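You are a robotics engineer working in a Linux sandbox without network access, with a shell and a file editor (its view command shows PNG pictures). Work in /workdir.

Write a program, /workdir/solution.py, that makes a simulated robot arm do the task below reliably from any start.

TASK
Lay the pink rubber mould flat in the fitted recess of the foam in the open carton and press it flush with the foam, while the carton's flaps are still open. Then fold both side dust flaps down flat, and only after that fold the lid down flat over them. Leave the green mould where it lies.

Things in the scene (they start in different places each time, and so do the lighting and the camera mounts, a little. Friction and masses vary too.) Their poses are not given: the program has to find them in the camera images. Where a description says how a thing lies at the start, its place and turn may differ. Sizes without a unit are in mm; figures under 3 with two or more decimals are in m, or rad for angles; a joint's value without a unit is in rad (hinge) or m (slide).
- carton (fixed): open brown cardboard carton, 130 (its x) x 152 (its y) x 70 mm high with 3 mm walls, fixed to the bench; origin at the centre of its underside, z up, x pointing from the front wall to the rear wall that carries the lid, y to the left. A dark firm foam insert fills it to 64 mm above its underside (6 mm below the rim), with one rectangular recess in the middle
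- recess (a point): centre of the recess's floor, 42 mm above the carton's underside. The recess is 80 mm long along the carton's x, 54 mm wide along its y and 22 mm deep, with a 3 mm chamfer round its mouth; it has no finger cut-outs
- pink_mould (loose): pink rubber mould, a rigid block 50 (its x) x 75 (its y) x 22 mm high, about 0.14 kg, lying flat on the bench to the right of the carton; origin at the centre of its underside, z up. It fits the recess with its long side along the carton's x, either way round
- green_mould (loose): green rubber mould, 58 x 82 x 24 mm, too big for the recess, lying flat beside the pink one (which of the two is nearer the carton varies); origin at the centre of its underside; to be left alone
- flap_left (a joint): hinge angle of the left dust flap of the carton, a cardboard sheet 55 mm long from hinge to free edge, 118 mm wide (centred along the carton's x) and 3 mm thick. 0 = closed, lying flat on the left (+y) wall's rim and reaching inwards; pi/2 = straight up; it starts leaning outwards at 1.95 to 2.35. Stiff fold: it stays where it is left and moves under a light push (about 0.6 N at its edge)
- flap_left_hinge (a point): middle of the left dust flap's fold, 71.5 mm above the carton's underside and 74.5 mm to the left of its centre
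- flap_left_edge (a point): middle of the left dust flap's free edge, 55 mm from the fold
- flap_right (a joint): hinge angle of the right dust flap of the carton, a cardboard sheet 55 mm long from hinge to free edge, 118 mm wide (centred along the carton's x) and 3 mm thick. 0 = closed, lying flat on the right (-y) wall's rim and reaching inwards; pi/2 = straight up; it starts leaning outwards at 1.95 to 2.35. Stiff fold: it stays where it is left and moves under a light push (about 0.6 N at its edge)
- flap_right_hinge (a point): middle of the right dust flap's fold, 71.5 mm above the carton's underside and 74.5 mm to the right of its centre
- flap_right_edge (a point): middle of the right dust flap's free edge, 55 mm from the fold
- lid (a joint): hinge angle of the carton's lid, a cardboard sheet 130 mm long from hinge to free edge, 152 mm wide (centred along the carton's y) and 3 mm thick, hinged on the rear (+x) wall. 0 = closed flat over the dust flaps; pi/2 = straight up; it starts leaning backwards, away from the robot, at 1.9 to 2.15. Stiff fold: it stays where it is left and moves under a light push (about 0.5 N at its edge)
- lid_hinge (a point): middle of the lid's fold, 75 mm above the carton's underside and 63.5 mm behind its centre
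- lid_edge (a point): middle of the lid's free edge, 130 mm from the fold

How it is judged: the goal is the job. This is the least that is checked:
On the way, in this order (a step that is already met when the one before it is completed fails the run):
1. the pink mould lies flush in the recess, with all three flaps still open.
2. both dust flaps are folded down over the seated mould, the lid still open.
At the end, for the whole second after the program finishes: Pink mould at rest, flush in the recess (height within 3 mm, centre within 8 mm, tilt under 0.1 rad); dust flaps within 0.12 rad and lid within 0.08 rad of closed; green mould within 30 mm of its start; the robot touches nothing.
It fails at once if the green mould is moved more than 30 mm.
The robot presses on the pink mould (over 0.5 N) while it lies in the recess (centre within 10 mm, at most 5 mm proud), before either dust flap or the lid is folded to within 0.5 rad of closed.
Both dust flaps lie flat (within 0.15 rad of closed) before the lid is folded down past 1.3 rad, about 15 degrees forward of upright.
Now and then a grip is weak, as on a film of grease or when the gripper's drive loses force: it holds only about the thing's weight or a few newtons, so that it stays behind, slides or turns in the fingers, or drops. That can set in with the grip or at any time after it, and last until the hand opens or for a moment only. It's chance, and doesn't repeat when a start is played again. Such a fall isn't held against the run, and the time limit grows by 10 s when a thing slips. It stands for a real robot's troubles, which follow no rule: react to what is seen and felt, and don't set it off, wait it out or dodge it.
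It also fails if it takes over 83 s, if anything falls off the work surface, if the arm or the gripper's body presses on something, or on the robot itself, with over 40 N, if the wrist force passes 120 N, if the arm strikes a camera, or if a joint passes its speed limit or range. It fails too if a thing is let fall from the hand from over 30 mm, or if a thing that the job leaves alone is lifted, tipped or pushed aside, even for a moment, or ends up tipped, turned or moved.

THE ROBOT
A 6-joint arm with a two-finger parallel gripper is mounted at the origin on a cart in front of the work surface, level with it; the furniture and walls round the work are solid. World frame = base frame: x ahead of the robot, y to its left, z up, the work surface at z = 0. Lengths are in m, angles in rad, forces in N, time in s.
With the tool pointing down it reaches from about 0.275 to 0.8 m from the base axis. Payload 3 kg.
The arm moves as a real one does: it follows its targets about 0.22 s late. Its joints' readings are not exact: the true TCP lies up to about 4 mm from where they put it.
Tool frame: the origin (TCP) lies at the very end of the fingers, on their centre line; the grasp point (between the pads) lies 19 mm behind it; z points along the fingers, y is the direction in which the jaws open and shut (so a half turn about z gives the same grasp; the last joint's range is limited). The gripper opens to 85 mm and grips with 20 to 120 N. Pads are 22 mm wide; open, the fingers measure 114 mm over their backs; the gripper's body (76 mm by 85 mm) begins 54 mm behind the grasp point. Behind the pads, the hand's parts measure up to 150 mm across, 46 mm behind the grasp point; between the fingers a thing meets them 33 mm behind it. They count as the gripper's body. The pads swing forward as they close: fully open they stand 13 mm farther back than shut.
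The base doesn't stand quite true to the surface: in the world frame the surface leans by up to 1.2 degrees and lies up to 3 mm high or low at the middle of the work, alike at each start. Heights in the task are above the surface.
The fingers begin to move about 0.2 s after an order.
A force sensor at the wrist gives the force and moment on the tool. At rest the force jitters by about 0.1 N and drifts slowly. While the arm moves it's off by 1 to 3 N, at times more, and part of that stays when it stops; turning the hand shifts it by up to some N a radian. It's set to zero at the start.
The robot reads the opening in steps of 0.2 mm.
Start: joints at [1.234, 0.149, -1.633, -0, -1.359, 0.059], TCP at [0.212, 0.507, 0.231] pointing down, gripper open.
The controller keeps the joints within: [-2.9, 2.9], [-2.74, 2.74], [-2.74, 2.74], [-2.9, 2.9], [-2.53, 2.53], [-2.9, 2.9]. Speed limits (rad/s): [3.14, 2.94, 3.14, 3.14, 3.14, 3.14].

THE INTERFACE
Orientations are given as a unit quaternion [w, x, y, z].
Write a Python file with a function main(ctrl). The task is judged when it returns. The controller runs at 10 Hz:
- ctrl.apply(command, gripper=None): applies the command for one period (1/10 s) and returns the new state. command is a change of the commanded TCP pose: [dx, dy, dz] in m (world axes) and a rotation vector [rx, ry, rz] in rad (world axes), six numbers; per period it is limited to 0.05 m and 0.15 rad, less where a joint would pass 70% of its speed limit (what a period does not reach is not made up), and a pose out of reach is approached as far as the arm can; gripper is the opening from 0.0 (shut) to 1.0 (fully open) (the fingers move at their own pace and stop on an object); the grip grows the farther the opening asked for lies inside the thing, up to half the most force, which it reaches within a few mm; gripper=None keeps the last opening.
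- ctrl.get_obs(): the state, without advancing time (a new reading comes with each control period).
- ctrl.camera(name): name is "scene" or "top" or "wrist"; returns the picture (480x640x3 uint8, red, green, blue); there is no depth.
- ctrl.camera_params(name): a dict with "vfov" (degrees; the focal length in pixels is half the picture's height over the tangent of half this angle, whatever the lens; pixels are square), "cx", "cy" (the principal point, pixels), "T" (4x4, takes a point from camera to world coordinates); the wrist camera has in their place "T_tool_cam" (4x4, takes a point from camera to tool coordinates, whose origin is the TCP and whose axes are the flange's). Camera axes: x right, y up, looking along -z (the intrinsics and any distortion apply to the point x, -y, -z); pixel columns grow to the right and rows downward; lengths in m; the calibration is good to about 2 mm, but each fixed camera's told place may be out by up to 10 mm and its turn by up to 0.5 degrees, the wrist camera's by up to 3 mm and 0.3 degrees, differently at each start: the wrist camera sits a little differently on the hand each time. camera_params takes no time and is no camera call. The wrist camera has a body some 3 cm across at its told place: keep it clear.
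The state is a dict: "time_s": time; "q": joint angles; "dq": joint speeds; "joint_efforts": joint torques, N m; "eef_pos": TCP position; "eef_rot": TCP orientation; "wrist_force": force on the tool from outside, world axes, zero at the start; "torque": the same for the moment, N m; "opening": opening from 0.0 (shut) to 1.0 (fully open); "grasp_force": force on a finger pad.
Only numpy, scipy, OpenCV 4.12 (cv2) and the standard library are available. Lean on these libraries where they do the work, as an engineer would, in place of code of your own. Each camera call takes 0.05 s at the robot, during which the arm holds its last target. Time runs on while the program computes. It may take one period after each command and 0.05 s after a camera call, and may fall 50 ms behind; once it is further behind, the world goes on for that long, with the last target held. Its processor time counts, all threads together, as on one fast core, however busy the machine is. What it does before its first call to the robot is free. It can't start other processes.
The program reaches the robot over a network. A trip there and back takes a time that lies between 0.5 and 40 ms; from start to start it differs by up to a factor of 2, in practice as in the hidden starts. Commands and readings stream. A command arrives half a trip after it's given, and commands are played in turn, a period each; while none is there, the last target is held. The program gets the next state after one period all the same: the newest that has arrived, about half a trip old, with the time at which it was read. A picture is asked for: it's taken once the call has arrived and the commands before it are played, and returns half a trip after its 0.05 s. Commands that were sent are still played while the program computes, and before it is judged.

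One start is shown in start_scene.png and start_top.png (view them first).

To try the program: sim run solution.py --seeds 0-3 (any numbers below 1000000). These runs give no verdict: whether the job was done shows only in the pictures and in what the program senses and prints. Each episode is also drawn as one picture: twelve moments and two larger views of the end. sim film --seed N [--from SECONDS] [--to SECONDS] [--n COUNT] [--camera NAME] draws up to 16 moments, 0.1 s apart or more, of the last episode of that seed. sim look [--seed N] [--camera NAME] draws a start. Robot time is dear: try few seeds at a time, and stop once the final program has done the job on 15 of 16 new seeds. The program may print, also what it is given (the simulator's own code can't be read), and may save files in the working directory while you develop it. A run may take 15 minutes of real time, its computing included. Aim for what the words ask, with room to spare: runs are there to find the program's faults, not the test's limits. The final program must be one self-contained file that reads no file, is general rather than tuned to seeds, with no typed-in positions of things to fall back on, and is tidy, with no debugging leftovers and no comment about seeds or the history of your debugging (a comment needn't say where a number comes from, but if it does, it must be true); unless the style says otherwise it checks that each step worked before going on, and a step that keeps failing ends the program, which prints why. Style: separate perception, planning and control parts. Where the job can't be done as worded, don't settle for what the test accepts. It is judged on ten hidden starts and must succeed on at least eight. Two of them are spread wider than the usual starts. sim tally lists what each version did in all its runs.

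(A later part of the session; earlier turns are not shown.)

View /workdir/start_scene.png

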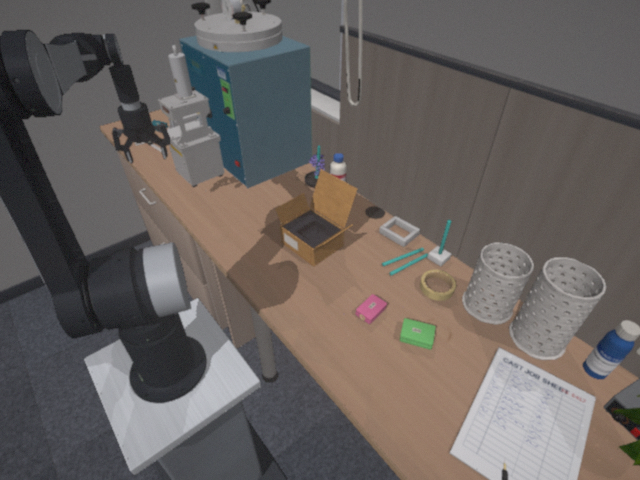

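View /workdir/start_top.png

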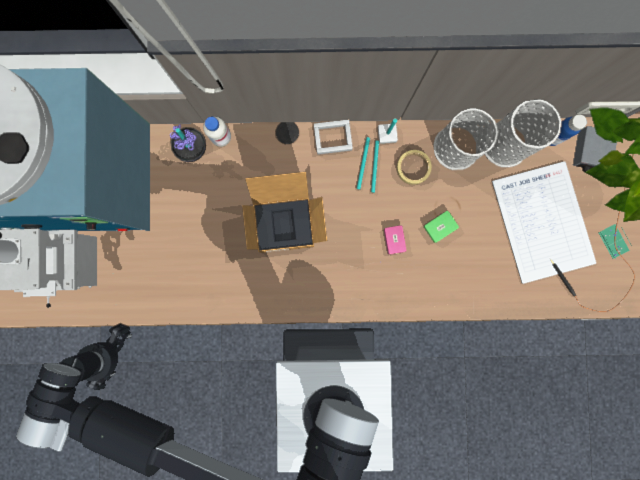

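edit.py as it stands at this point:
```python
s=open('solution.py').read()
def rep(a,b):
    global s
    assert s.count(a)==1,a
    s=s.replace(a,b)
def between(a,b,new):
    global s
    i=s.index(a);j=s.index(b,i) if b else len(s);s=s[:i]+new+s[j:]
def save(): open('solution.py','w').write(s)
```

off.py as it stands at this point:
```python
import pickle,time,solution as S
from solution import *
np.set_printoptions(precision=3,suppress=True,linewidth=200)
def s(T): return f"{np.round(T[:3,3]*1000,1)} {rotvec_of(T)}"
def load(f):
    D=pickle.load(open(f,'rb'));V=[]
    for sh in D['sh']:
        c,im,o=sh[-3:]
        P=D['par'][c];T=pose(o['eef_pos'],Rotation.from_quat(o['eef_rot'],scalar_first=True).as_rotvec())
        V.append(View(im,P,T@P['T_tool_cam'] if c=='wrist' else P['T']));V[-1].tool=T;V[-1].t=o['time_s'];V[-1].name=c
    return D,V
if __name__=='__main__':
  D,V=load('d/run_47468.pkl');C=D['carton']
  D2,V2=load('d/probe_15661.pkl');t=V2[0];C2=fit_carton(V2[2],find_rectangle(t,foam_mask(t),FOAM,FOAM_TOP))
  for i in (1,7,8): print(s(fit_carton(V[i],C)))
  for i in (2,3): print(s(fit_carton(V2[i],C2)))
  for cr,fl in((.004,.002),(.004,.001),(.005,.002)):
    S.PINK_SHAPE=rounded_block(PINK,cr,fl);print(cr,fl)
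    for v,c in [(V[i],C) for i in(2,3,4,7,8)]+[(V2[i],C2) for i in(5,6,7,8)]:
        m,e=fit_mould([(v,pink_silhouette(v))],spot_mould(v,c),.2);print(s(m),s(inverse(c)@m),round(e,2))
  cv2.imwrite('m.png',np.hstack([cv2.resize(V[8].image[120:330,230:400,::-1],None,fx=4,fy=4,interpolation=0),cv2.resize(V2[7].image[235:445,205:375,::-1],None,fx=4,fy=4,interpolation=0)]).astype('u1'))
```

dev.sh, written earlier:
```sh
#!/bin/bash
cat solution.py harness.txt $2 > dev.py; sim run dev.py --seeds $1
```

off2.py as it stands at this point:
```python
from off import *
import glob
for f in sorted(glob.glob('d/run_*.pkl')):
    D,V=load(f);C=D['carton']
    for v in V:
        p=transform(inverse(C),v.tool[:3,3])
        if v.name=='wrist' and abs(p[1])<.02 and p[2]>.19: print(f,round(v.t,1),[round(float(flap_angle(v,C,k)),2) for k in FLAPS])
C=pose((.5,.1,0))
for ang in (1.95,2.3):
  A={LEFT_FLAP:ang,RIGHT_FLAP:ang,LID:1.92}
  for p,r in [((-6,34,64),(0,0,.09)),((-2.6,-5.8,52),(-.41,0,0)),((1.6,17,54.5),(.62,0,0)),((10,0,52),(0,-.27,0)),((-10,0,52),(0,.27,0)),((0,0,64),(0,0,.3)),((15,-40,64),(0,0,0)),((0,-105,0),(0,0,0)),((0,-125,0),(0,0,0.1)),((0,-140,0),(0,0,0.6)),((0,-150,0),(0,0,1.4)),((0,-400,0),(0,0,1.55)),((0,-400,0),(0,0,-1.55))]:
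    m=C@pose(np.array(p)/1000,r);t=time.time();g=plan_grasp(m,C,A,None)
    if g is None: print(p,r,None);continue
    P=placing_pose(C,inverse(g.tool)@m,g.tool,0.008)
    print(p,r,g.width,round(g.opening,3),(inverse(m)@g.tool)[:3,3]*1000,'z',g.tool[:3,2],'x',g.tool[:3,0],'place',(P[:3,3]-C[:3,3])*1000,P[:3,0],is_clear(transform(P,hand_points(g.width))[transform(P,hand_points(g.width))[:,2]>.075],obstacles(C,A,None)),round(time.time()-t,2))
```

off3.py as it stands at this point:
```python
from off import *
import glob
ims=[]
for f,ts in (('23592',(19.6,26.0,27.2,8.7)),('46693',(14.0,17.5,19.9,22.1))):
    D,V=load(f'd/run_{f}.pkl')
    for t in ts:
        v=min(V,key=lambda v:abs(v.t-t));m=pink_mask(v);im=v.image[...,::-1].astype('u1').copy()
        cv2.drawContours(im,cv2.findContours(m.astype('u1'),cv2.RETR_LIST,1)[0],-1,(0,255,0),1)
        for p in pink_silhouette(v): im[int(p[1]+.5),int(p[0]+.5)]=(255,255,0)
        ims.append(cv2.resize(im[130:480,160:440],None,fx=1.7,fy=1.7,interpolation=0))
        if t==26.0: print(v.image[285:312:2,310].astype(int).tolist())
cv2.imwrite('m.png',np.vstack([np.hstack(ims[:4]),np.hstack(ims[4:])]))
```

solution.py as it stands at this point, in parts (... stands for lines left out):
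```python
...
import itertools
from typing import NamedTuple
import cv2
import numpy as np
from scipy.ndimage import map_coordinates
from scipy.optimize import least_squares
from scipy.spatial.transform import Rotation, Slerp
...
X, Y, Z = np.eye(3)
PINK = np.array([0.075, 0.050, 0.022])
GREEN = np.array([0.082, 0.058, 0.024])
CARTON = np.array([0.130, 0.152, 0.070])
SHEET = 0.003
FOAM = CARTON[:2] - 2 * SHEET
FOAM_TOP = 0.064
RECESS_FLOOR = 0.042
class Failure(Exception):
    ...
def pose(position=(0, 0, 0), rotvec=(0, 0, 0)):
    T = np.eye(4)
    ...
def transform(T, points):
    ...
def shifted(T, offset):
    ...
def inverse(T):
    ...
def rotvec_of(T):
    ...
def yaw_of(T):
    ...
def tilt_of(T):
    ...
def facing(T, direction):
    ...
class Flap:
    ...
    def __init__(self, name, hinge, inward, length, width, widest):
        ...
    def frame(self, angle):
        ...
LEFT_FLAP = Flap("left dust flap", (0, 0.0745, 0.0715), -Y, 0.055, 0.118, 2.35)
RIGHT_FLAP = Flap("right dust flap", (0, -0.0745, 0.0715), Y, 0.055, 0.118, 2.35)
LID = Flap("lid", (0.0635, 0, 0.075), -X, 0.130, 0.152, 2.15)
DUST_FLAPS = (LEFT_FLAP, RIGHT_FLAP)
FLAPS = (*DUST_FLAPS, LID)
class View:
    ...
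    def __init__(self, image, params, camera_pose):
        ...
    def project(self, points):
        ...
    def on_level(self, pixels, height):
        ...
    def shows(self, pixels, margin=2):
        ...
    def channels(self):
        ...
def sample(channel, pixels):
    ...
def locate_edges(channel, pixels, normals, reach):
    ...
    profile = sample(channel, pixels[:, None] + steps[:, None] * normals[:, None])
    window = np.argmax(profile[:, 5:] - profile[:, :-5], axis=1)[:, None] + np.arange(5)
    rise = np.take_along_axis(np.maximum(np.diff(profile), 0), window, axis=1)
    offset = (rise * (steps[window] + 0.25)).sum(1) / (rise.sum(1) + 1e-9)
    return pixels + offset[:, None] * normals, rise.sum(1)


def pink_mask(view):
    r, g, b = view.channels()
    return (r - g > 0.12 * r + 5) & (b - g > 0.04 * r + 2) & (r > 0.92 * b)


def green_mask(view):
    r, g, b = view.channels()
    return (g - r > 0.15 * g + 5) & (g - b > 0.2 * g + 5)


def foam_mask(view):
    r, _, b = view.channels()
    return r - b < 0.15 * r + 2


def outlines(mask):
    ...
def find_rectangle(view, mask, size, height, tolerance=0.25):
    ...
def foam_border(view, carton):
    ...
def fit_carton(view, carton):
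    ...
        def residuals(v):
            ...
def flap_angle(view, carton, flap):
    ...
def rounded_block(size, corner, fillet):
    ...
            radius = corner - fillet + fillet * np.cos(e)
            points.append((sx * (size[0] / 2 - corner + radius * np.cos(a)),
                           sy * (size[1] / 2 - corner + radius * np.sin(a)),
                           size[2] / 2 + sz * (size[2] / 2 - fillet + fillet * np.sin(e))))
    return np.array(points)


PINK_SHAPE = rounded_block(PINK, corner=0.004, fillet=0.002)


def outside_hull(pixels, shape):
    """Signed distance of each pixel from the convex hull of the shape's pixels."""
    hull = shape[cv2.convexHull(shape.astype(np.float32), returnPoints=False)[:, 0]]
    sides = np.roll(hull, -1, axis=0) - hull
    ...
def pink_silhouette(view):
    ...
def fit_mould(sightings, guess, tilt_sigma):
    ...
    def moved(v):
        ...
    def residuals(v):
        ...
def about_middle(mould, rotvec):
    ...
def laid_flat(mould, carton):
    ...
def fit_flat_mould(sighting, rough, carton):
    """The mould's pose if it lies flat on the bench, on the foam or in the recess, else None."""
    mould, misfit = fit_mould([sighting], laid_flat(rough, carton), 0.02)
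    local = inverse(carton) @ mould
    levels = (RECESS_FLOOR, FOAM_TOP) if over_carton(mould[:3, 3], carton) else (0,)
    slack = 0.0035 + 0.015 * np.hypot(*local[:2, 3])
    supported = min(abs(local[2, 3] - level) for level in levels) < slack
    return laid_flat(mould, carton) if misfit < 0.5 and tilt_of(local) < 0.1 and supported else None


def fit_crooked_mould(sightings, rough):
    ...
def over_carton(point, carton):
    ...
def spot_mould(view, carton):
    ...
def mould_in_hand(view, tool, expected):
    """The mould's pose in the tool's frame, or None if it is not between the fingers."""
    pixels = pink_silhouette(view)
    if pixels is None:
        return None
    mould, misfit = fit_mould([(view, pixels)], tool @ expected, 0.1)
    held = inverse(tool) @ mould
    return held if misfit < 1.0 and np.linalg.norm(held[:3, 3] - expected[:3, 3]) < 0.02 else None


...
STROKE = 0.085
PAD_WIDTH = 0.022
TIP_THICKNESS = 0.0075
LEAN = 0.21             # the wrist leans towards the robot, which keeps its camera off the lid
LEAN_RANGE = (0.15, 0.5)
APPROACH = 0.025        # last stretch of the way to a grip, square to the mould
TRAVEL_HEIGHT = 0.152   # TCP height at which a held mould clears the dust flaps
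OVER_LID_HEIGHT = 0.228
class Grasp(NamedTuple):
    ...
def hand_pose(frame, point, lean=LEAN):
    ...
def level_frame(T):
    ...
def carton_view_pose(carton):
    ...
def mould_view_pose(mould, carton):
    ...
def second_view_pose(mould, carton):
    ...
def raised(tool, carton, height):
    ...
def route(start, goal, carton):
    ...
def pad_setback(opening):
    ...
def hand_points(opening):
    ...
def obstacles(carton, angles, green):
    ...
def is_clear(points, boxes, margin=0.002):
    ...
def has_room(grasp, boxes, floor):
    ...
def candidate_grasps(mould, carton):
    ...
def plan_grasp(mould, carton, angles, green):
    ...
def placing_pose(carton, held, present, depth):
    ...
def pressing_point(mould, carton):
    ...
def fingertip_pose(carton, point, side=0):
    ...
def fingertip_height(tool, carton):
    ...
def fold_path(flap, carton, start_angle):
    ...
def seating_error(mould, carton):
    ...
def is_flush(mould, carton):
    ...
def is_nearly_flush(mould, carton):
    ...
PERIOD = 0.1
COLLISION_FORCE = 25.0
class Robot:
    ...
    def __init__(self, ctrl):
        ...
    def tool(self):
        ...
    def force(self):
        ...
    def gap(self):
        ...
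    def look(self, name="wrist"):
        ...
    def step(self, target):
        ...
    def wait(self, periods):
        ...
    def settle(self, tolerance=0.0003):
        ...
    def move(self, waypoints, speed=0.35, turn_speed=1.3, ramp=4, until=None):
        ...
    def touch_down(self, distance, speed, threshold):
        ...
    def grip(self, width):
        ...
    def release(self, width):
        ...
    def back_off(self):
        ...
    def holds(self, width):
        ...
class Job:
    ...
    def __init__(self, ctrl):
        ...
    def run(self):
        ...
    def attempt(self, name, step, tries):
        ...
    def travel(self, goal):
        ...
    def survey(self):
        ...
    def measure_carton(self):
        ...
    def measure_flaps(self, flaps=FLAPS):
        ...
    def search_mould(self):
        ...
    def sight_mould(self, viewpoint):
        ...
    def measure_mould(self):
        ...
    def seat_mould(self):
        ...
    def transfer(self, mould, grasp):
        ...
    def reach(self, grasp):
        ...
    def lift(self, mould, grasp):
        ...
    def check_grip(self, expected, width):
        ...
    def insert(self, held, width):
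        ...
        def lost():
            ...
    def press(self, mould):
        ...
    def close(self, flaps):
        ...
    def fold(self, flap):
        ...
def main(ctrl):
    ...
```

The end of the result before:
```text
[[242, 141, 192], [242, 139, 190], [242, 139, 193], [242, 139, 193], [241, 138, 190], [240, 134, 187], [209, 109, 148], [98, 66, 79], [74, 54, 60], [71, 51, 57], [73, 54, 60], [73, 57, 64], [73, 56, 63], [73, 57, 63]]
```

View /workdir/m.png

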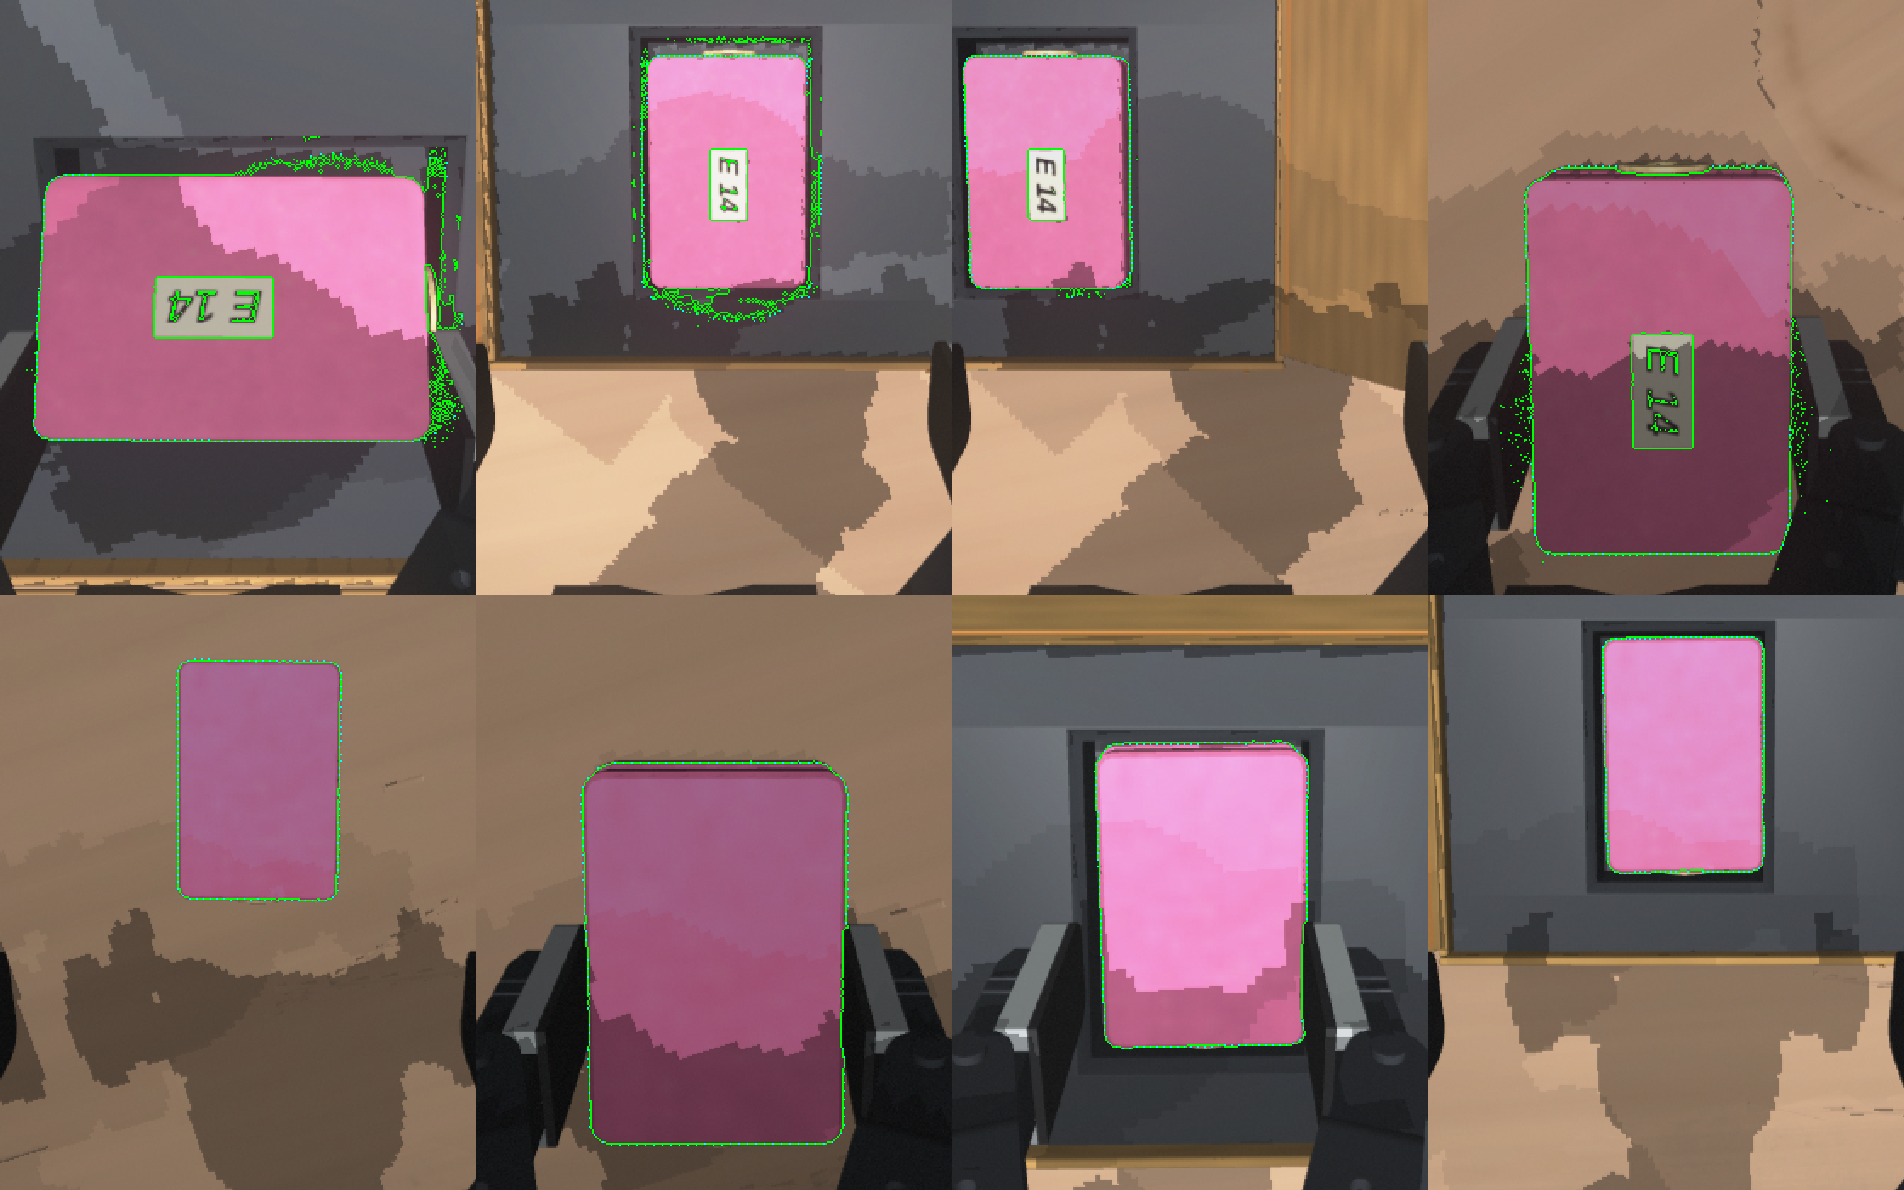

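```bash
cd /workdir; python3 - <<'E'
from edit import *
between("def pink_mask(","def green_mask",'''def pink_mask(view):
    """Pink pixels, less the glare that the bright mould casts on dark things round it."""
    r, g, b = cv2.split(cv2.pow(view.image / 255, 2.2))
    redness = r - g
    glare = 0.16 * cv2.blur(np.maximum(redness, 0) * (b > g), (31, 31))
    mask = (redness > 0.25 * r + glare + 0.003) & (b - g > 0.06 * r) & (r > 0.8 * b)
    return cv2.morphologyEx(mask.astype(np.uint8), cv2.MORPH_OPEN, np.ones((3, 3), np.uint8))


''')
save()
E
python3 off3.py
cat > off4.py <<'E'
from off import *
import glob,sys
for f in (sys.argv[1:] or sorted(glob.glob('d/run_*.pkl'))):
    D,V=load(f);C=D['carton'];print(f)
    for v,sh in zip(V,D['sh']):
        px=pink_silhouette(v)
        if v.name!='wrist' or px is None: continue
        r=spot_mould(v,C)
        if r is None: continue
        if sh[2]['grasp_force']>20:
            L=sh[2]['opening']>.7
            r=v.tool@inverse(hand_pose(pose(rotvec=L*np.pi/2*Z),(0,0,.008)))
            m,e=fit_mould([(v,px)],r,.1);print(' held',round(v.t,1),s(inverse(v.tool)@m),round(e,2))
        else:
            m,e=fit_mould([(v,px)],laid_flat(r,C),.02);print('     ',round(v.t,1),s(inverse(C)@m),round(e,2))
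E
python3 off4.py
```

View /workdir/m.png

```text
[[242, 141, 192], [242, 139, 190], [242, 139, 193], [242, 139, 193], [241, 138, 190], [240, 134, 187], [209, 109, 148], [98, 66, 79], [74, 54, 60], [71, 51, 57], [73, 54, 60], [73, 57, 64], [73, 56, 63], [73, 57, 63]]
d/run_23592.pkl
      5.2 [ 137.2 -436.6   -4.7] [ 0.008 -0.018 -0.368] 0.23
 held 8.7 [-1.8 -0.8  6.7] [-3.121  0.002 -0.323] 0.28
      11.6 [-0.3 -6.6 52.7] [-0.411 -0.046 -0.025] 0.42
      12.4 [-0.9 -7.8 57. ] [-0.413 -0.044 -0.017] 0.51
      13.5 [ 0.6 -2.8 55.8] [-0.002 -0.09  -0.009] 1.18
      14.7 [-1.1 -1.9 45.8] [ 0.004  0.01  -0.004] 0.76
 held 19.6 [ 8.  -0.4  9.1] [2.073 2.06  0.246] 1.06
 held 21.4 [ 8.  -0.4  9.1] [2.07  2.051 0.241] 1.05
      26.0 [-2.7  0.2 39.3] [ 0.011 -0.035 -0.   ] 0.18
      27.2 [-3.3  0.7 38.8] [-0.011 -0.008 -0.   ] 0.13
      28.6 [-2.6  0.2 39.4] [ 0.01  -0.036  0.001] 0.2
      29.7 [-3.3  0.7 38.8] [-0.01  -0.008 -0.001] 0.13
      34.6 [-2.2 -3.  40.5] [ 0.179  0.011 -0.006] 0.67
      38.0 [-2.7  0.2 39.4] [ 0.007 -0.031  0.001] 0.2
      39.2 [-3.3  0.7 38.8] [-0.01  -0.009 -0.001] 0.15
      45.4 [-2.7 -0.2 39.6] [ 0.009 -0.036 -0.002] 0.2
      46.6 [-3.3  0.7 38.4] [ 0.003 -0.004 -0.002] 0.14
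      48.0 [-2.5 -0.1 39.6] [ 0.009 -0.047 -0.003] 0.19
      49.2 [-3.4  0.8 38.3] [ 0.003 -0.003 -0.001] 0.14
      54.0 [-2.  -3.6 41.3] [ 0.201  0.004 -0.003] 0.77
d/run_44899.pkl
      5.0 [ -62.3 -412.2   -1.2] [ 0.017 -0.012  0.056] 0.29
 held 8.1 [-1.9 -0.5  8.1] [-3.121 -0.012 -0.262] 0.55
      9.9 [ -51.2 -233.6   -1.1] [ 0.04   0.001 -0.872] 0.45
      10.0 [ -51.2 -233.6   -1.1] [ 0.039  0.    -0.872] 0.45
      12.1 [ -49.  -232.8   -1.6] [-0.005 -0.027 -0.869] 0.21
 held 15.2 [-2.1 -0.5  8.2] [-3.122 -0.012 -0.264] 0.57
      16.9 [ -63.1 -182.4   -2.3] [ 0.117 -0.001 -1.135] 0.36
      17.0 [ -63.5 -182.4   -2.7] [ 0.111  0.004 -1.135] 0.35
      18.5 [ -63.6 -184.3   -3.5] [-0.011 -0.002 -1.123] 0.23
 held 23.7 [-4.5 -0.7  4.1] [-3.118 -0.001 -0.317] 0.24
      26.8 [-2.4 32.8 64.8] [-0.002  0.059  0.081] 0.32
      30.6 [-6.  34.2 61.1] [0.004 0.004 0.088] 0.19
      31.4 [-6.1 34.3 61.2] [0.003 0.007 0.089] 0.2
d/run_46693.pkl
      5.1 [  80.9 -424.8   -3. ] [ 0.002 -0.036 -0.584] 0.17
 held 8.7 [-2.6  0.3  8.1] [-3.12  -0.007 -0.266] 0.54
      11.1 [  10.2 -218.1   -2.4] [-0.081  0.009 -0.26 ] 0.47
      11.9 [  10.4 -218.2    1.8] [-0.077  0.005 -0.26 ] 0.47
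      14.0 [  10.8 -215.8   -1.9] [-0.002 -0.047 -0.263] 0.22
 held 17.5 [-2.2  0.4  8.1] [-3.115 -0.004 -0.28 ] 0.43
      19.9 [ 0.9 -0.8 41.1] [ 0.013 -0.052  0.003] 0.31
      20.7 [ 0.1 -1.8 45.3] [ 0.004 -0.014  0.011] 0.42
      22.1 [ 1.5 -1.2 41. ] [ 0.006 -0.057  0.009] 0.26
      27.1 [ 1.  -1.5 40.8] [ 0.005 -0.055  0.005] 0.25
      28.4 [ 0.4 -1.5 39.5] [ 0.005 -0.009  0.006] 0.31
d/run_47468.pkl
      5.6 [ -28.6 -544.6    1.5] [-0.    -0.033 -0.331] 0.26
      8.8 [ -28.5 -540.     3.4] [-0.013 -0.023 -0.365] 0.25
      11.4 [ -25.2 -531.1    1.5] [ 0.009 -0.042 -0.45 ] 0.29
 held 14.6 [-1.7  0.2  8.8] [ 3.112 -0.005  0.388] 0.23
 held 18.1 [-1.7  0.2  8.7] [ 3.113 -0.006  0.39 ] 0.22
      23.2 [-0.9  1.1 40.6] [ 0.006 -0.038 -0.026] 0.22
      28.6 [-1.   0.6 40.7] [ 0.005 -0.039 -0.025] 0.24
      40.8 [-2.4  2.  18.1] [ 0.096  0.018 -0.019] 4.04
d/run_85923.pkl
      5.5 [  85.6 -490.1   -6.4] [ 0.009 -0.015  0.501] 0.23
 held 9.2 [-2.2 -0.1  6.9] [-3.119 -0.003 -0.32 ] 0.51
      12.0 [  3.1 -44.2  61.3] [-0.026 -0.004 -0.086] 0.43
      12.8 [  2.9 -45.1  65.8] [-0.028 -0.003 -0.085] 0.41
      14.0 [  3.3 -44.7  60.1] [-0.015  0.002 -0.087] 0.15
 held 18.6 [-1.3 -0.   1.8] [2.111 2.107 0.207] 0.41
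 held 20.1 [-1.3 -0.1  1.8] [2.111 2.108 0.209] 0.4
      26.1 [-0.3 -0.1 39.8] [ 0.009 -0.055 -0.026] 0.18
      30.8 [-0.7 -0.7 39.8] [ 0.009 -0.05  -0.012] 0.21
      32.1 [-1.1 -0.8 38.4] [ 0.006 -0.014 -0.012] 0.26
```

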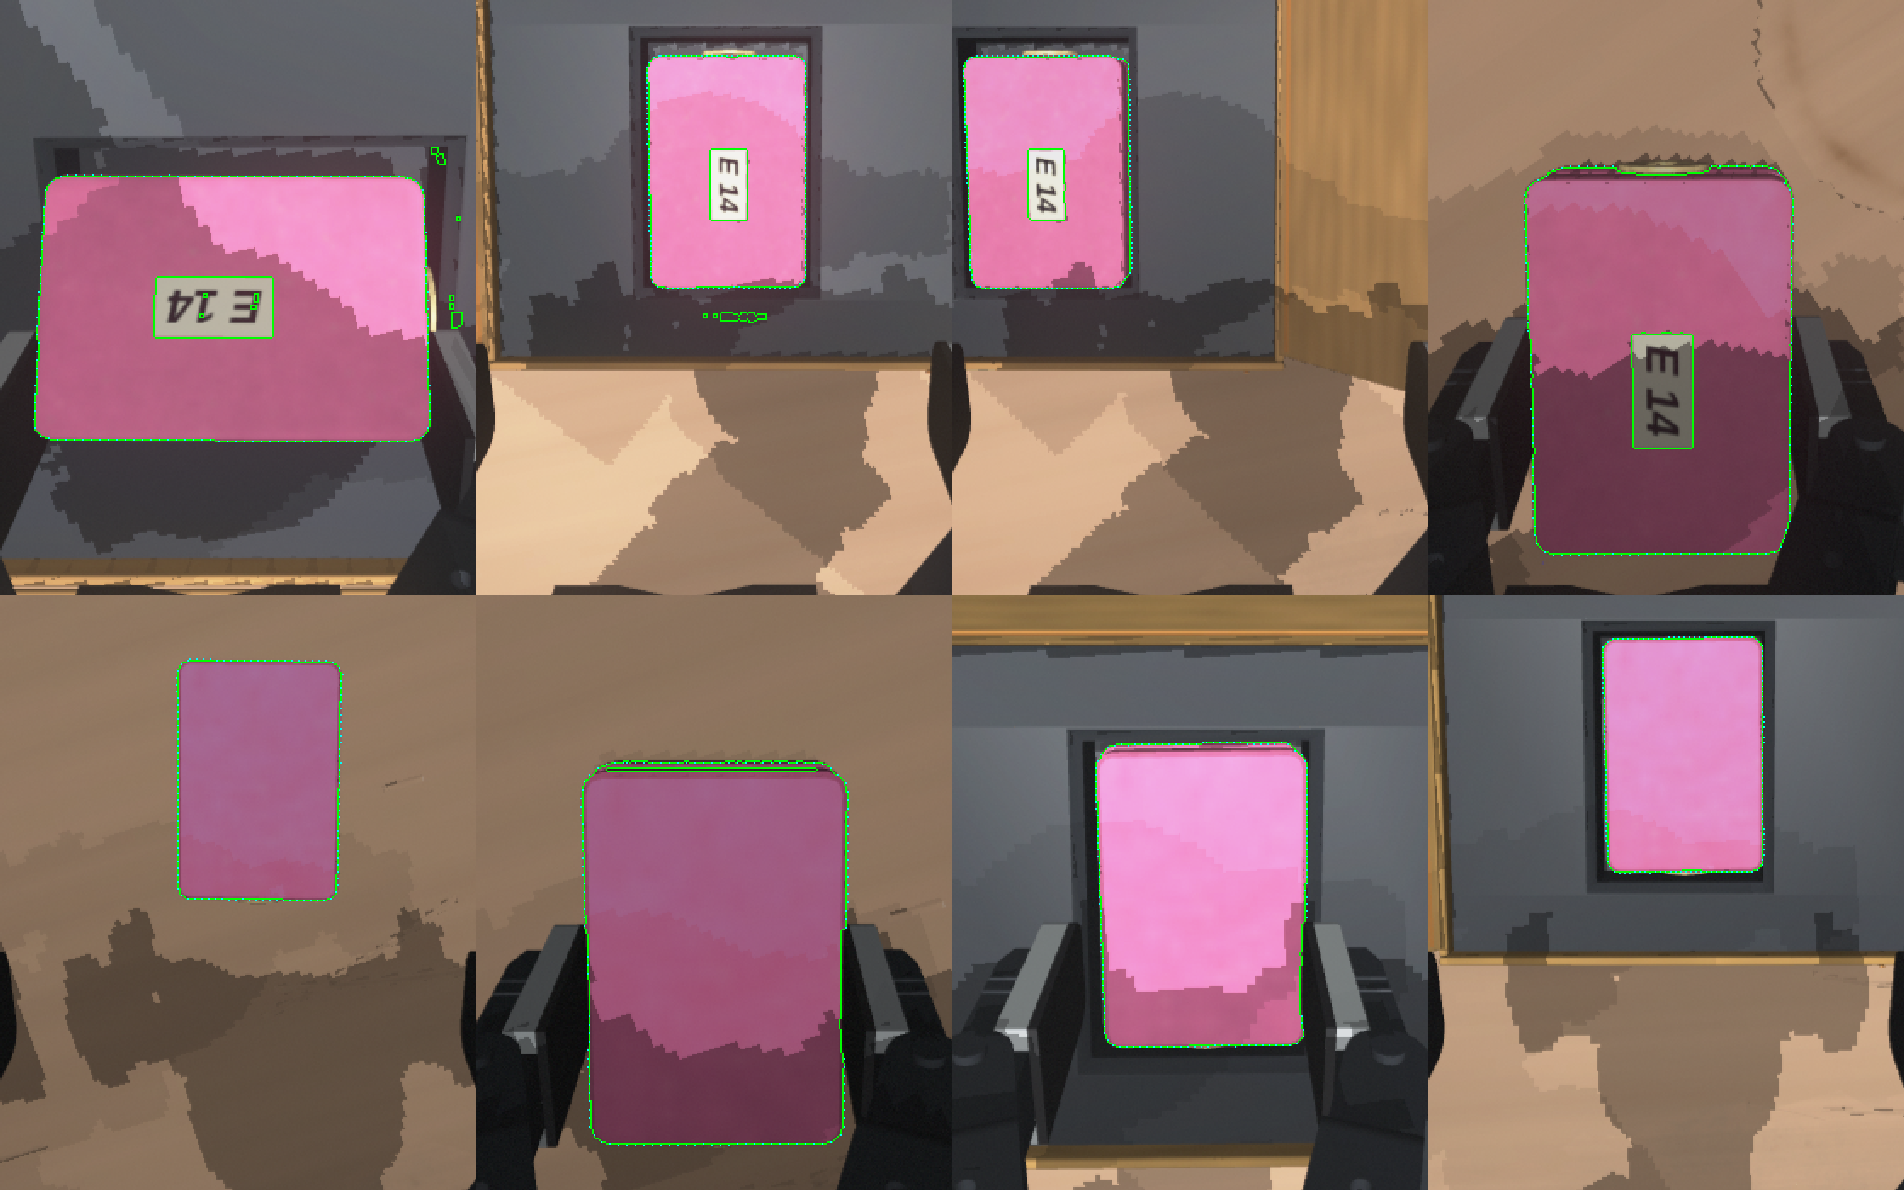

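```bash
cd /workdir; python3 - <<'E'
from edit import *
rep("glare = 0.16 * cv2.blur(np.maximum(redness, 0) * (b > g), (31, 31))","glare = 0.18 * cv2.stackBlur(np.maximum(redness, 0) * (b > g), (71, 71))")
rep("slack = 0.0035 + 0.015","slack = 0.005 + 0.015")
save()
E
cat > off5.py <<'E'
from off import *
import glob,sys
S_=[]
for f,ts in (('23592',(5.2,8.7,26.0,19.6)),('44899',(5.0,8.1,12.1,23.7,30.6)),('46693',(5.1,8.7,14,17.5,22.1)),('47468',(5.6,14.6,23.2)),('85923',(5.5,9.2,18.6,26.1))):
    D,V=load(f'd/run_{f}.pkl');C=D['carton']
    for t in ts:
        i=np.argmin([abs(v.t-t) for v in V]);v=V[i];o=D['sh'][i][2];held=o['grasp_force']>20
        r=v.tool@inverse(hand_pose(pose(rotvec=(o['opening']>.7)*np.pi/2*Z),(0,0,.008),.45 if t==19.6 else .21)) if held else laid_flat(spot_mould(v,C),C)
        S_.append((v,pink_silhouette(v),r,held,C))
for L,W,cr,fl,k in [(75,50,4,2,0),(75,50,4,3,0),(75,50,3,3,0),(75,50,4,4,0),(75,50,3,1.5,0),(74.4,50,4,2,0),(75,49.6,4,2,0),(75,50,4,2,.05),(75,50,4,2,-.05),(75,50,4,2,-.1)]:
    S.PINK_SHAPE=rounded_block(np.array([L,W,22])/1000,cr/1000,fl/1000);E=[];P=[];H=[]
    for v,px,r,held,C in S_:
        u=(px-v.centre)/v.focal;px=v.centre+v.focal*u*(1-k*(u**2).sum(1,keepdims=True))
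        m,e=fit_mould([(v,px)],r,.1);(H if held else E).append(e)
        if not held:P.append(rotvec_of(inverse(C)@m)[1])
    print(L,W,cr,fl,k,round(np.mean(E),3),np.round(H,2),np.round(P,2))
E
python3 off5.py; python3 off3.py
```

```text
75 50 4 2 0 0.207 [0.28 0.48 0.54 0.24 0.53 0.42 0.25 0.54 0.41] [-0.04 -0.05 -0.02 -0.04  0.01 -0.05 -0.06 -0.07 -0.04 -0.05 -0.03 -0.07]
75 50 4 3 0 0.207 [0.3  0.48 0.5  0.25 0.48 0.38 0.26 0.55 0.58] [-0.04 -0.05 -0.02 -0.04  0.   -0.05 -0.06 -0.07 -0.04 -0.05 -0.03 -0.07]
75 50 3 3 0 0.221 [0.37 0.51 0.46 0.31 0.42 0.37 0.32 0.61 0.65] [-0.04 -0.05 -0.02 -0.04  0.01 -0.05 -0.06 -0.07 -0.04 -0.05 -0.03 -0.07]
75 50 4 4 0 0.207 [0.31 0.48 0.47 0.27 0.42 0.35 0.28 0.56 0.77] [-0.04 -0.05 -0.02 -0.04 -0.   -0.05 -0.06 -0.07 -0.04 -0.05 -0.03 -0.07]
75 50 3 1.5 0 0.221 [0.35 0.51 0.51 0.29 0.48 0.38 0.3  0.59 0.35] [-0.04 -0.05 -0.02 -0.04  0.02 -0.05 -0.06 -0.07 -0.04 -0.05 -0.03 -0.07]
74.4 50 4 2 0 0.119 [0.4  0.24 0.38 0.27 0.35 0.26 0.28 0.5  0.2 ] [ 0.   -0.01  0.01 -0.    0.01 -0.01 -0.02 -0.03 -0.01 -0.01  0.   -0.03]
75 49.6 4 2 0 0.314 [0.33 0.71 0.72 0.38 0.7  0.59 0.44 0.62 0.68] [-0.08 -0.08 -0.06 -0.07 -0.   -0.07 -0.07 -0.09 -0.05 -0.08 -0.08 -0.08]
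75 50 4 2 0.05 0.219 [0.25 0.46 0.61 0.26 0.6  0.49 0.32 0.53 0.3 ] [-0.04 -0.05 -0.02 -0.04  0.01 -0.05 -0.06 -0.07 -0.05 -0.05 -0.03 -0.07]
75 50 4 2 -0.05 0.197 [0.35 0.51 0.47 0.25 0.45 0.36 0.28 0.54 0.56] [-0.04 -0.05 -0.02 -0.04 -0.   -0.05 -0.06 -0.07 -0.04 -0.05 -0.03 -0.07]
75 50 4 2 -0.1 0.189 [0.5  0.56 0.37 0.36 0.33 0.3  0.31 0.57 0.72] [-0.04 -0.05 -0.03 -0.04 -0.01 -0.05 -0.06 -0.07 -0.04 -0.05 -0.03 -0.07]
[[242, 141, 192], [242, 139, 190], [242, 139, 193], [242, 139, 193], [241, 138, 190], [240, 134, 187], [209, 109, 148], [98, 66, 79], [74, 54, 60], [71, 51, 57], [73, 54, 60], [73, 57, 64], [73, 56, 63], [73, 57, 63]]
```

```bash
cd /workdir; python3 - <<'E'
from edit import *
rep("PINK_SHAPE = rounded_block(PINK, corner=0.004, fillet=0.002)","# In pictures the pink body is a little shorter than the mould's nominal length.\nPINK_SHAPE = rounded_block(PINK - 0.0007 * X, corner=0.004, fillet=0.002)")
rep("return held if misfit < 1.0 and","return held if misfit < 1.5 and")
save()
E
./dev.sh 23,24,26,13,16,33 | cut -c1-170
```

```text
seed 23: ran (45.65 s, 0.52 s of it while the program computed)
  peaks (forces smoothed over 0.04 s; joint_speed as a share of its limit): {'wrist_N': 15.26, 'joint_speed': 0.35}
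  printed:
      2.7 fit_carton [[568.1  66.7   1.9] [-0.007  0.025 -0.191]]
      2.7 flap_angle 2.1800
      2.7 flap_angle 2.1200
      2.7 flap_angle 2.0200
      5.8 fit_flat_mould [[-115.5 -403.6   -3.8] [ 0.    -0.    -1.397]]
      5.8 plan_grasp [[ 378.3 -308.2   12.7] [ 2.08  -2.111  0.198]] 0.0500 0.0660
      9.3 mould_in_hand [[-1.7 -0.4  8.1] [3.118 0.001 0.365]]
     12.5 mould_in_hand [[-1.4 -0.5  7.7] [3.121 0.001 0.357]]
     17.3 fit_flat_mould [[-0.4  1.6 42.2] [ 0. -0.  0.]]
     22.4 fit_flat_mould [[-0.9  1.4 42.2] [ 0. -0.  0.]]
     22.4 fingertip_height 0.0611
     23.7 flap_angle 2.1800
     23.7 flap_angle 2.1200
     23.7 flap_angle 2.0000
     29.1 fingertip_height 0.0727
     34.8 fingertip_height 0.0721
     36.4 flap_angle 0.0000
     36.4 flap_angle 0.0000
     42.9 fingertip_height 0.0757
     44.3 flap_angle 0.0000
    Done: the mould is seated and the carton is shut.
    tag 49479 t  44.3 qmin [-0.49 -0.22 -2.14 -0.29 -1.36  0.06] qmax [ 1.23  0.51 -1.27  0.   -0.78  1.3 ] Fmax 14.9 at 20.725
seed 24: ran (43.9 s, 0.64 s of it while the program computed)
  peaks (forces smoothed over 0.04 s; joint_speed as a share of its limit): {'wrist_N': 20.82, 'joint_speed': 0.54}
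  printed:
      2.6 fit_carton [[575.2 121.3  -0.4] [0.001 0.015 0.008]]
      2.6 flap_angle 2.0000
      2.6 flap_angle 2.3000
      2.6 flap_angle 2.0600
      5.3 fit_flat_mould [[ -99.1 -399.7   -1.6] [0.    0.    0.516]]
      5.3 plan_grasp [[ 480.1 -278.8    7.2] [-2.964 -0.795 -0.29 ]] 0.0500 0.0660
      9.0 mould_in_hand [[-3.1 -3.1  8.4] [-3.106 -0.01  -0.305]]
     11.8 mould_in_hand [[-2.9 -3.   8. ] [-3.11  -0.011 -0.289]]
     16.4 fit_flat_mould [[-0.1  0.8 41.1] [ 0.     0.    -0.019]]
     21.3 fit_flat_mould [[-0.9  0.6 41.1] [ 0.     0.    -0.017]]
     21.3 fingertip_height 0.0631
     22.6 flap_angle 2.0000
     22.6 flap_angle 2.3000
     22.6 flap_angle 2.0800
     27.8 fingertip_height 0.0727
     33.2 fingertip_height 0.0727
     34.7 flap_angle 0.0000
     34.7 flap_angle 0.0000
     41.0 fingertip_height 0.0762
     42.5 flap_angle 0.0000
    Done: the mould is seated and the carton is shut.
    tag 84617 t  42.5 qmin [-0.62 -0.1  -2.   -0.12 -1.36 -1.26] qmax [ 1.23  0.55 -1.22  0.24 -0.82  0.57] Fmax 23.5 at 8.325
seed 26: ran (75.69 s, 1.91 s of it while the program computed)
  peaks (forces smoothed over 0.04 s; joint_speed as a share of its limit): {'wrist_N': 39.02, 'joint_speed': 0.58}
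  printed:
      2.4 fit_carton [[419.7  63.4   2.9] [0.006 0.019 0.107]]
      2.4 flap_angle 2.2000
      2.4 flap_angle 2.0600
      2.4 flap_angle 2.0000
      4.5 fit_flat_mould [[  -6.  -157.3    0.6] [-0.    -0.    -0.317]]
      4.5 plan_grasp [[430.9 -91.8   4.4] [-2.322 -1.876 -0.227]] 0.0750 0.0850
      9.4 mould_in_hand [[-7.2 -1.5  2.2] [2.101 2.107 0.237]]
     11.8 mould_in_hand [[-7.1 -1.5  2.1] [2.103 2.112 0.233]]
     16.8 fit_flat_mould None
     18.1 fit_crooked_mould [[-2.7  6.6 52.8] [ 0.465 -0.004  0.002]]
    seating the mould: the mould did not go into the recess
     19.6 fit_flat_mould None
     21.0 fit_crooked_mould [[-2.7  6.6 52.9] [ 0.465 -0.004  0.002]]
     21.0 plan_grasp [[416.6  76.1  62.3] [-2.334  2.095  0.041]] 0.0750 0.0850
     25.9 mould_in_hand [[ 3.9 -0.5  8.6] [-1.98   1.987 -0.491]]
     27.7 mould_in_hand [[ 4.2 -0.2  8.4] [-1.993  1.994 -0.478]]
     32.9 fit_flat_mould None
     34.2 fit_crooked_mould [[-5.7 -2.5 64.1] [-0.457  0.333 -0.021]]
    seating the mould: the mould did not go into the recess
     35.7 fit_flat_mould None
     37.2 fit_crooked_mould [[-5.9 -2.5 63.9] [-0.448  0.336 -0.022]]
     37.2 plan_grasp [[394.9  63.4  81.8] [2.699 0.257 0.154]] 0.0500 0.0660
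     41.3 mould_in_hand [[18.8 -0.8 19.7] [3.063 0.022 0.649]]
     43.2 mould_in_hand [[18.7 -0.8 19.8] [3.064 0.022 0.652]]
     47.9 fit_flat_mould [[-2.4  0.3 41.2] [-0.    -0.    -0.015]]
     52.9 fit_flat_mould [[-2.5  0.3 41.4] [-0.    -0.    -0.014]]
     52.9 fingertip_height 0.0622
     54.3 flap_angle 2.2000
     54.3 flap_angle 2.0600
     54.3 flap_angle 2.0000
     59.5 fingertip_height 0.0726
     64.8 fingertip_height 0.0731
     66.4 flap_angle 0.0000
     66.4 flap_angle 0.0000
     72.7 fingertip_height 0.0762
     74.3 flap_angle 0.0000
    Done: the mould is seated and the carton is shut.
    tag 73080 t  74.3 qmin [-0.5  -0.54 -2.56 -0.49 -1.36 -1.94] qmax [ 1.23  0.2  -1.63  0.26 -0.61  2.23] Fmax 37.9 at 25.3
seed 13: ran (50.79 s, 0.57 s of it while the program computed)
  peaks (forces smoothed over 0.04 s; joint_speed as a share of its limit): {'wrist_N': 21.88, 'joint_speed': 0.29}
  printed:
      2.4 fit_carton [[523.3 263.4   2.4] [-0.007  0.013 -0.116]]
      2.4 flap_angle 2.1600
      2.4 flap_angle 2.3200
      2.4 flap_angle 2.0200
      5.4 fit_flat_mould [[ 101.3 -464.7   -4. ] [-0.     0.    -1.361]]
      5.4 plan_grasp [[ 570.2 -210.6    8.5] [ 2.204 -2.004  0.224]] 0.0500 0.0660
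    seating the mould: the mould slipped in the fingers
     11.4 fit_flat_mould [[  97.9 -464.9   -4.5] [-0.     0.    -1.359]]
     11.4 plan_grasp [[ 566.7 -210.3    8.1] [ 2.206 -2.002  0.224]] 0.0500 0.0660
     14.9 mould_in_hand [[-2.   0.9  7.6] [ 3.111 -0.002  0.355]]
     18.1 mould_in_hand [[-1.8  1.   7.3] [ 3.112 -0.     0.343]]
     22.6 fit_flat_mould [[-0.7  0.2 41.4] [ 0. -0.  0.]]
     27.6 fit_flat_mould [[-0.7 -0.3 41.4] [ 0.     0.    -0.001]]
     27.6 fingertip_height 0.0614
     29.0 flap_angle 2.1600
     29.0 flap_angle 2.3200
     29.0 flap_angle 2.0200
     34.4 fingertip_height 0.0732
     39.9 fingertip_height 0.0724
     41.4 flap_angle 0.0000
     41.4 flap_angle 0.0000
     47.8 fingertip_height 0.0763
     49.4 flap_angle 0.0000
    Done: the mould is seated and the carton is shut.
    tag 20019 t  49.4 qmin [-0.19 -0.07 -2.03 -0.27 -1.36  0.06] qmax [ 1.23  0.51 -1.28  0.   -0.84  1.45] Fmax 20.9 at 8.3167
seed 16: ran (44.51 s, 0.37 s of it while the program computed)
  peaks (forces smoothed over 0.04 s; joint_speed as a share of its limit): {'wrist_N': 22.05, 'joint_speed': 0.36}
  printed:
      2.6 fit_carton [[460.7  11.8   3.2] [-0.002  0.021 -0.072]]
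      2.6 flap_angle 2.2600
      2.6 flap_angle 2.3600
      2.6 flap_angle 2.1800
      5.3 fit_flat_mould [[ 128.  -381.6   -1.8] [ 0.     0.    -0.803]]
      5.3 plan_grasp [[ 561.3 -378.5    7.7] [ 2.747 -1.282  0.261]] 0.0500 0.0660
      8.9 mould_in_hand [[-1.6 -1.2  7.4] [3.115 0.003 0.359]]
     11.8 mould_in_hand [[-1.4 -1.1  7.2] [3.117 0.004 0.347]]
     16.4 fit_flat_mould [[-1.8  0.2 40.6] [-0.     0.    -0.005]]
     21.5 fit_flat_mould [[-2.4  0.  40.7] [-0.     0.    -0.005]]
     21.5 fingertip_height 0.0614
     22.8 flap_angle 2.2600
     22.8 flap_angle 2.3600
     22.8 flap_angle 2.1800
     28.1 fingertip_height 0.0726
     33.6 fingertip_height 0.0726
     35.2 flap_angle 0.0000
     35.2 flap_angle 0.0000
     41.7 fingertip_height 0.0760
     43.2 flap_angle 0.0000
    Done: the mould is seated and the carton is shut.
    tag 32039 t  43.2 qmin [-0.51 -0.41 -2.29 -0.12 -1.36 -0.21] qmax [ 1.23  0.56 -1.57  0.05 -0.77  0.57] Fmax 22.1 at 8.375
seed 33: ran (44.5 s, 0.51 s of it while the program computed)
  peaks (forces smoothed over 0.04 s; joint_speed as a share of its limit): {'wrist_N': 17.23, 'joint_speed': 0.63}
  printed:
      2.7 fit_carton [[585.4  93.3  -0.3] [-0.003  0.019 -0.122]]
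      2.7 flap_angle 2.1200
      2.7 flap_angle 2.0000
      2.7 flap_angle 2.1000
      5.4 fit_flat_mould [[-183.  -358.5   -2.5] [0.    0.    0.505]]
      5.4 plan_grasp [[ 360.8 -240.     9.8] [-3.03  -0.585 -0.29 ]] 0.0500 0.0660
      9.1 mould_in_hand [[-2.9 -0.3  8. ] [-3.119 -0.01  -0.315]]
     11.7 mould_in_hand [[-2.9 -0.3  7.8] [-3.12  -0.012 -0.292]]
     16.5 fit_flat_mould [[-0.7  0.5 41.8] [ 0.     0.    -0.024]]
     21.4 fit_flat_mould [[-1.2  0.3 41.9] [ 0.    -0.    -0.025]]
     21.4 fingertip_height 0.0628
     22.8 flap_angle 2.1200
     22.8 flap_angle 2.0000
     22.8 flap_angle 2.1000
     28.1 fingertip_height 0.0730
     33.7 fingertip_height 0.0727
     35.3 flap_angle 0.0000
     35.3 flap_angle 0.0000
     41.7 fingertip_height 0.0762
     43.2 flap_angle 0.0000
    Done: the mould is seated and the carton is shut.
    tag 30623 t  43.2 qmin [-0.71 -0.3  -2.21 -0.13 -1.36 -1.2 ] qmax [ 1.23  0.56 -1.2   0.24 -0.78  0.66] Fmax 17.2 at 19.7667
seed 13 drawn, picture: /workdir/pics/film_16_13.png
seed 16 drawn, picture: /workdir/pics/film_16_16.png
seed 23 drawn, picture: /workdir/pics/film_16_23.png
seed 24 drawn, picture: /workdir/pics/film_16_24.png
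seed 26 drawn, picture: /workdir/pics/film_16_26.png
seed 33 drawn, picture: /workdir/pics/film_16_33.png
6 run
```

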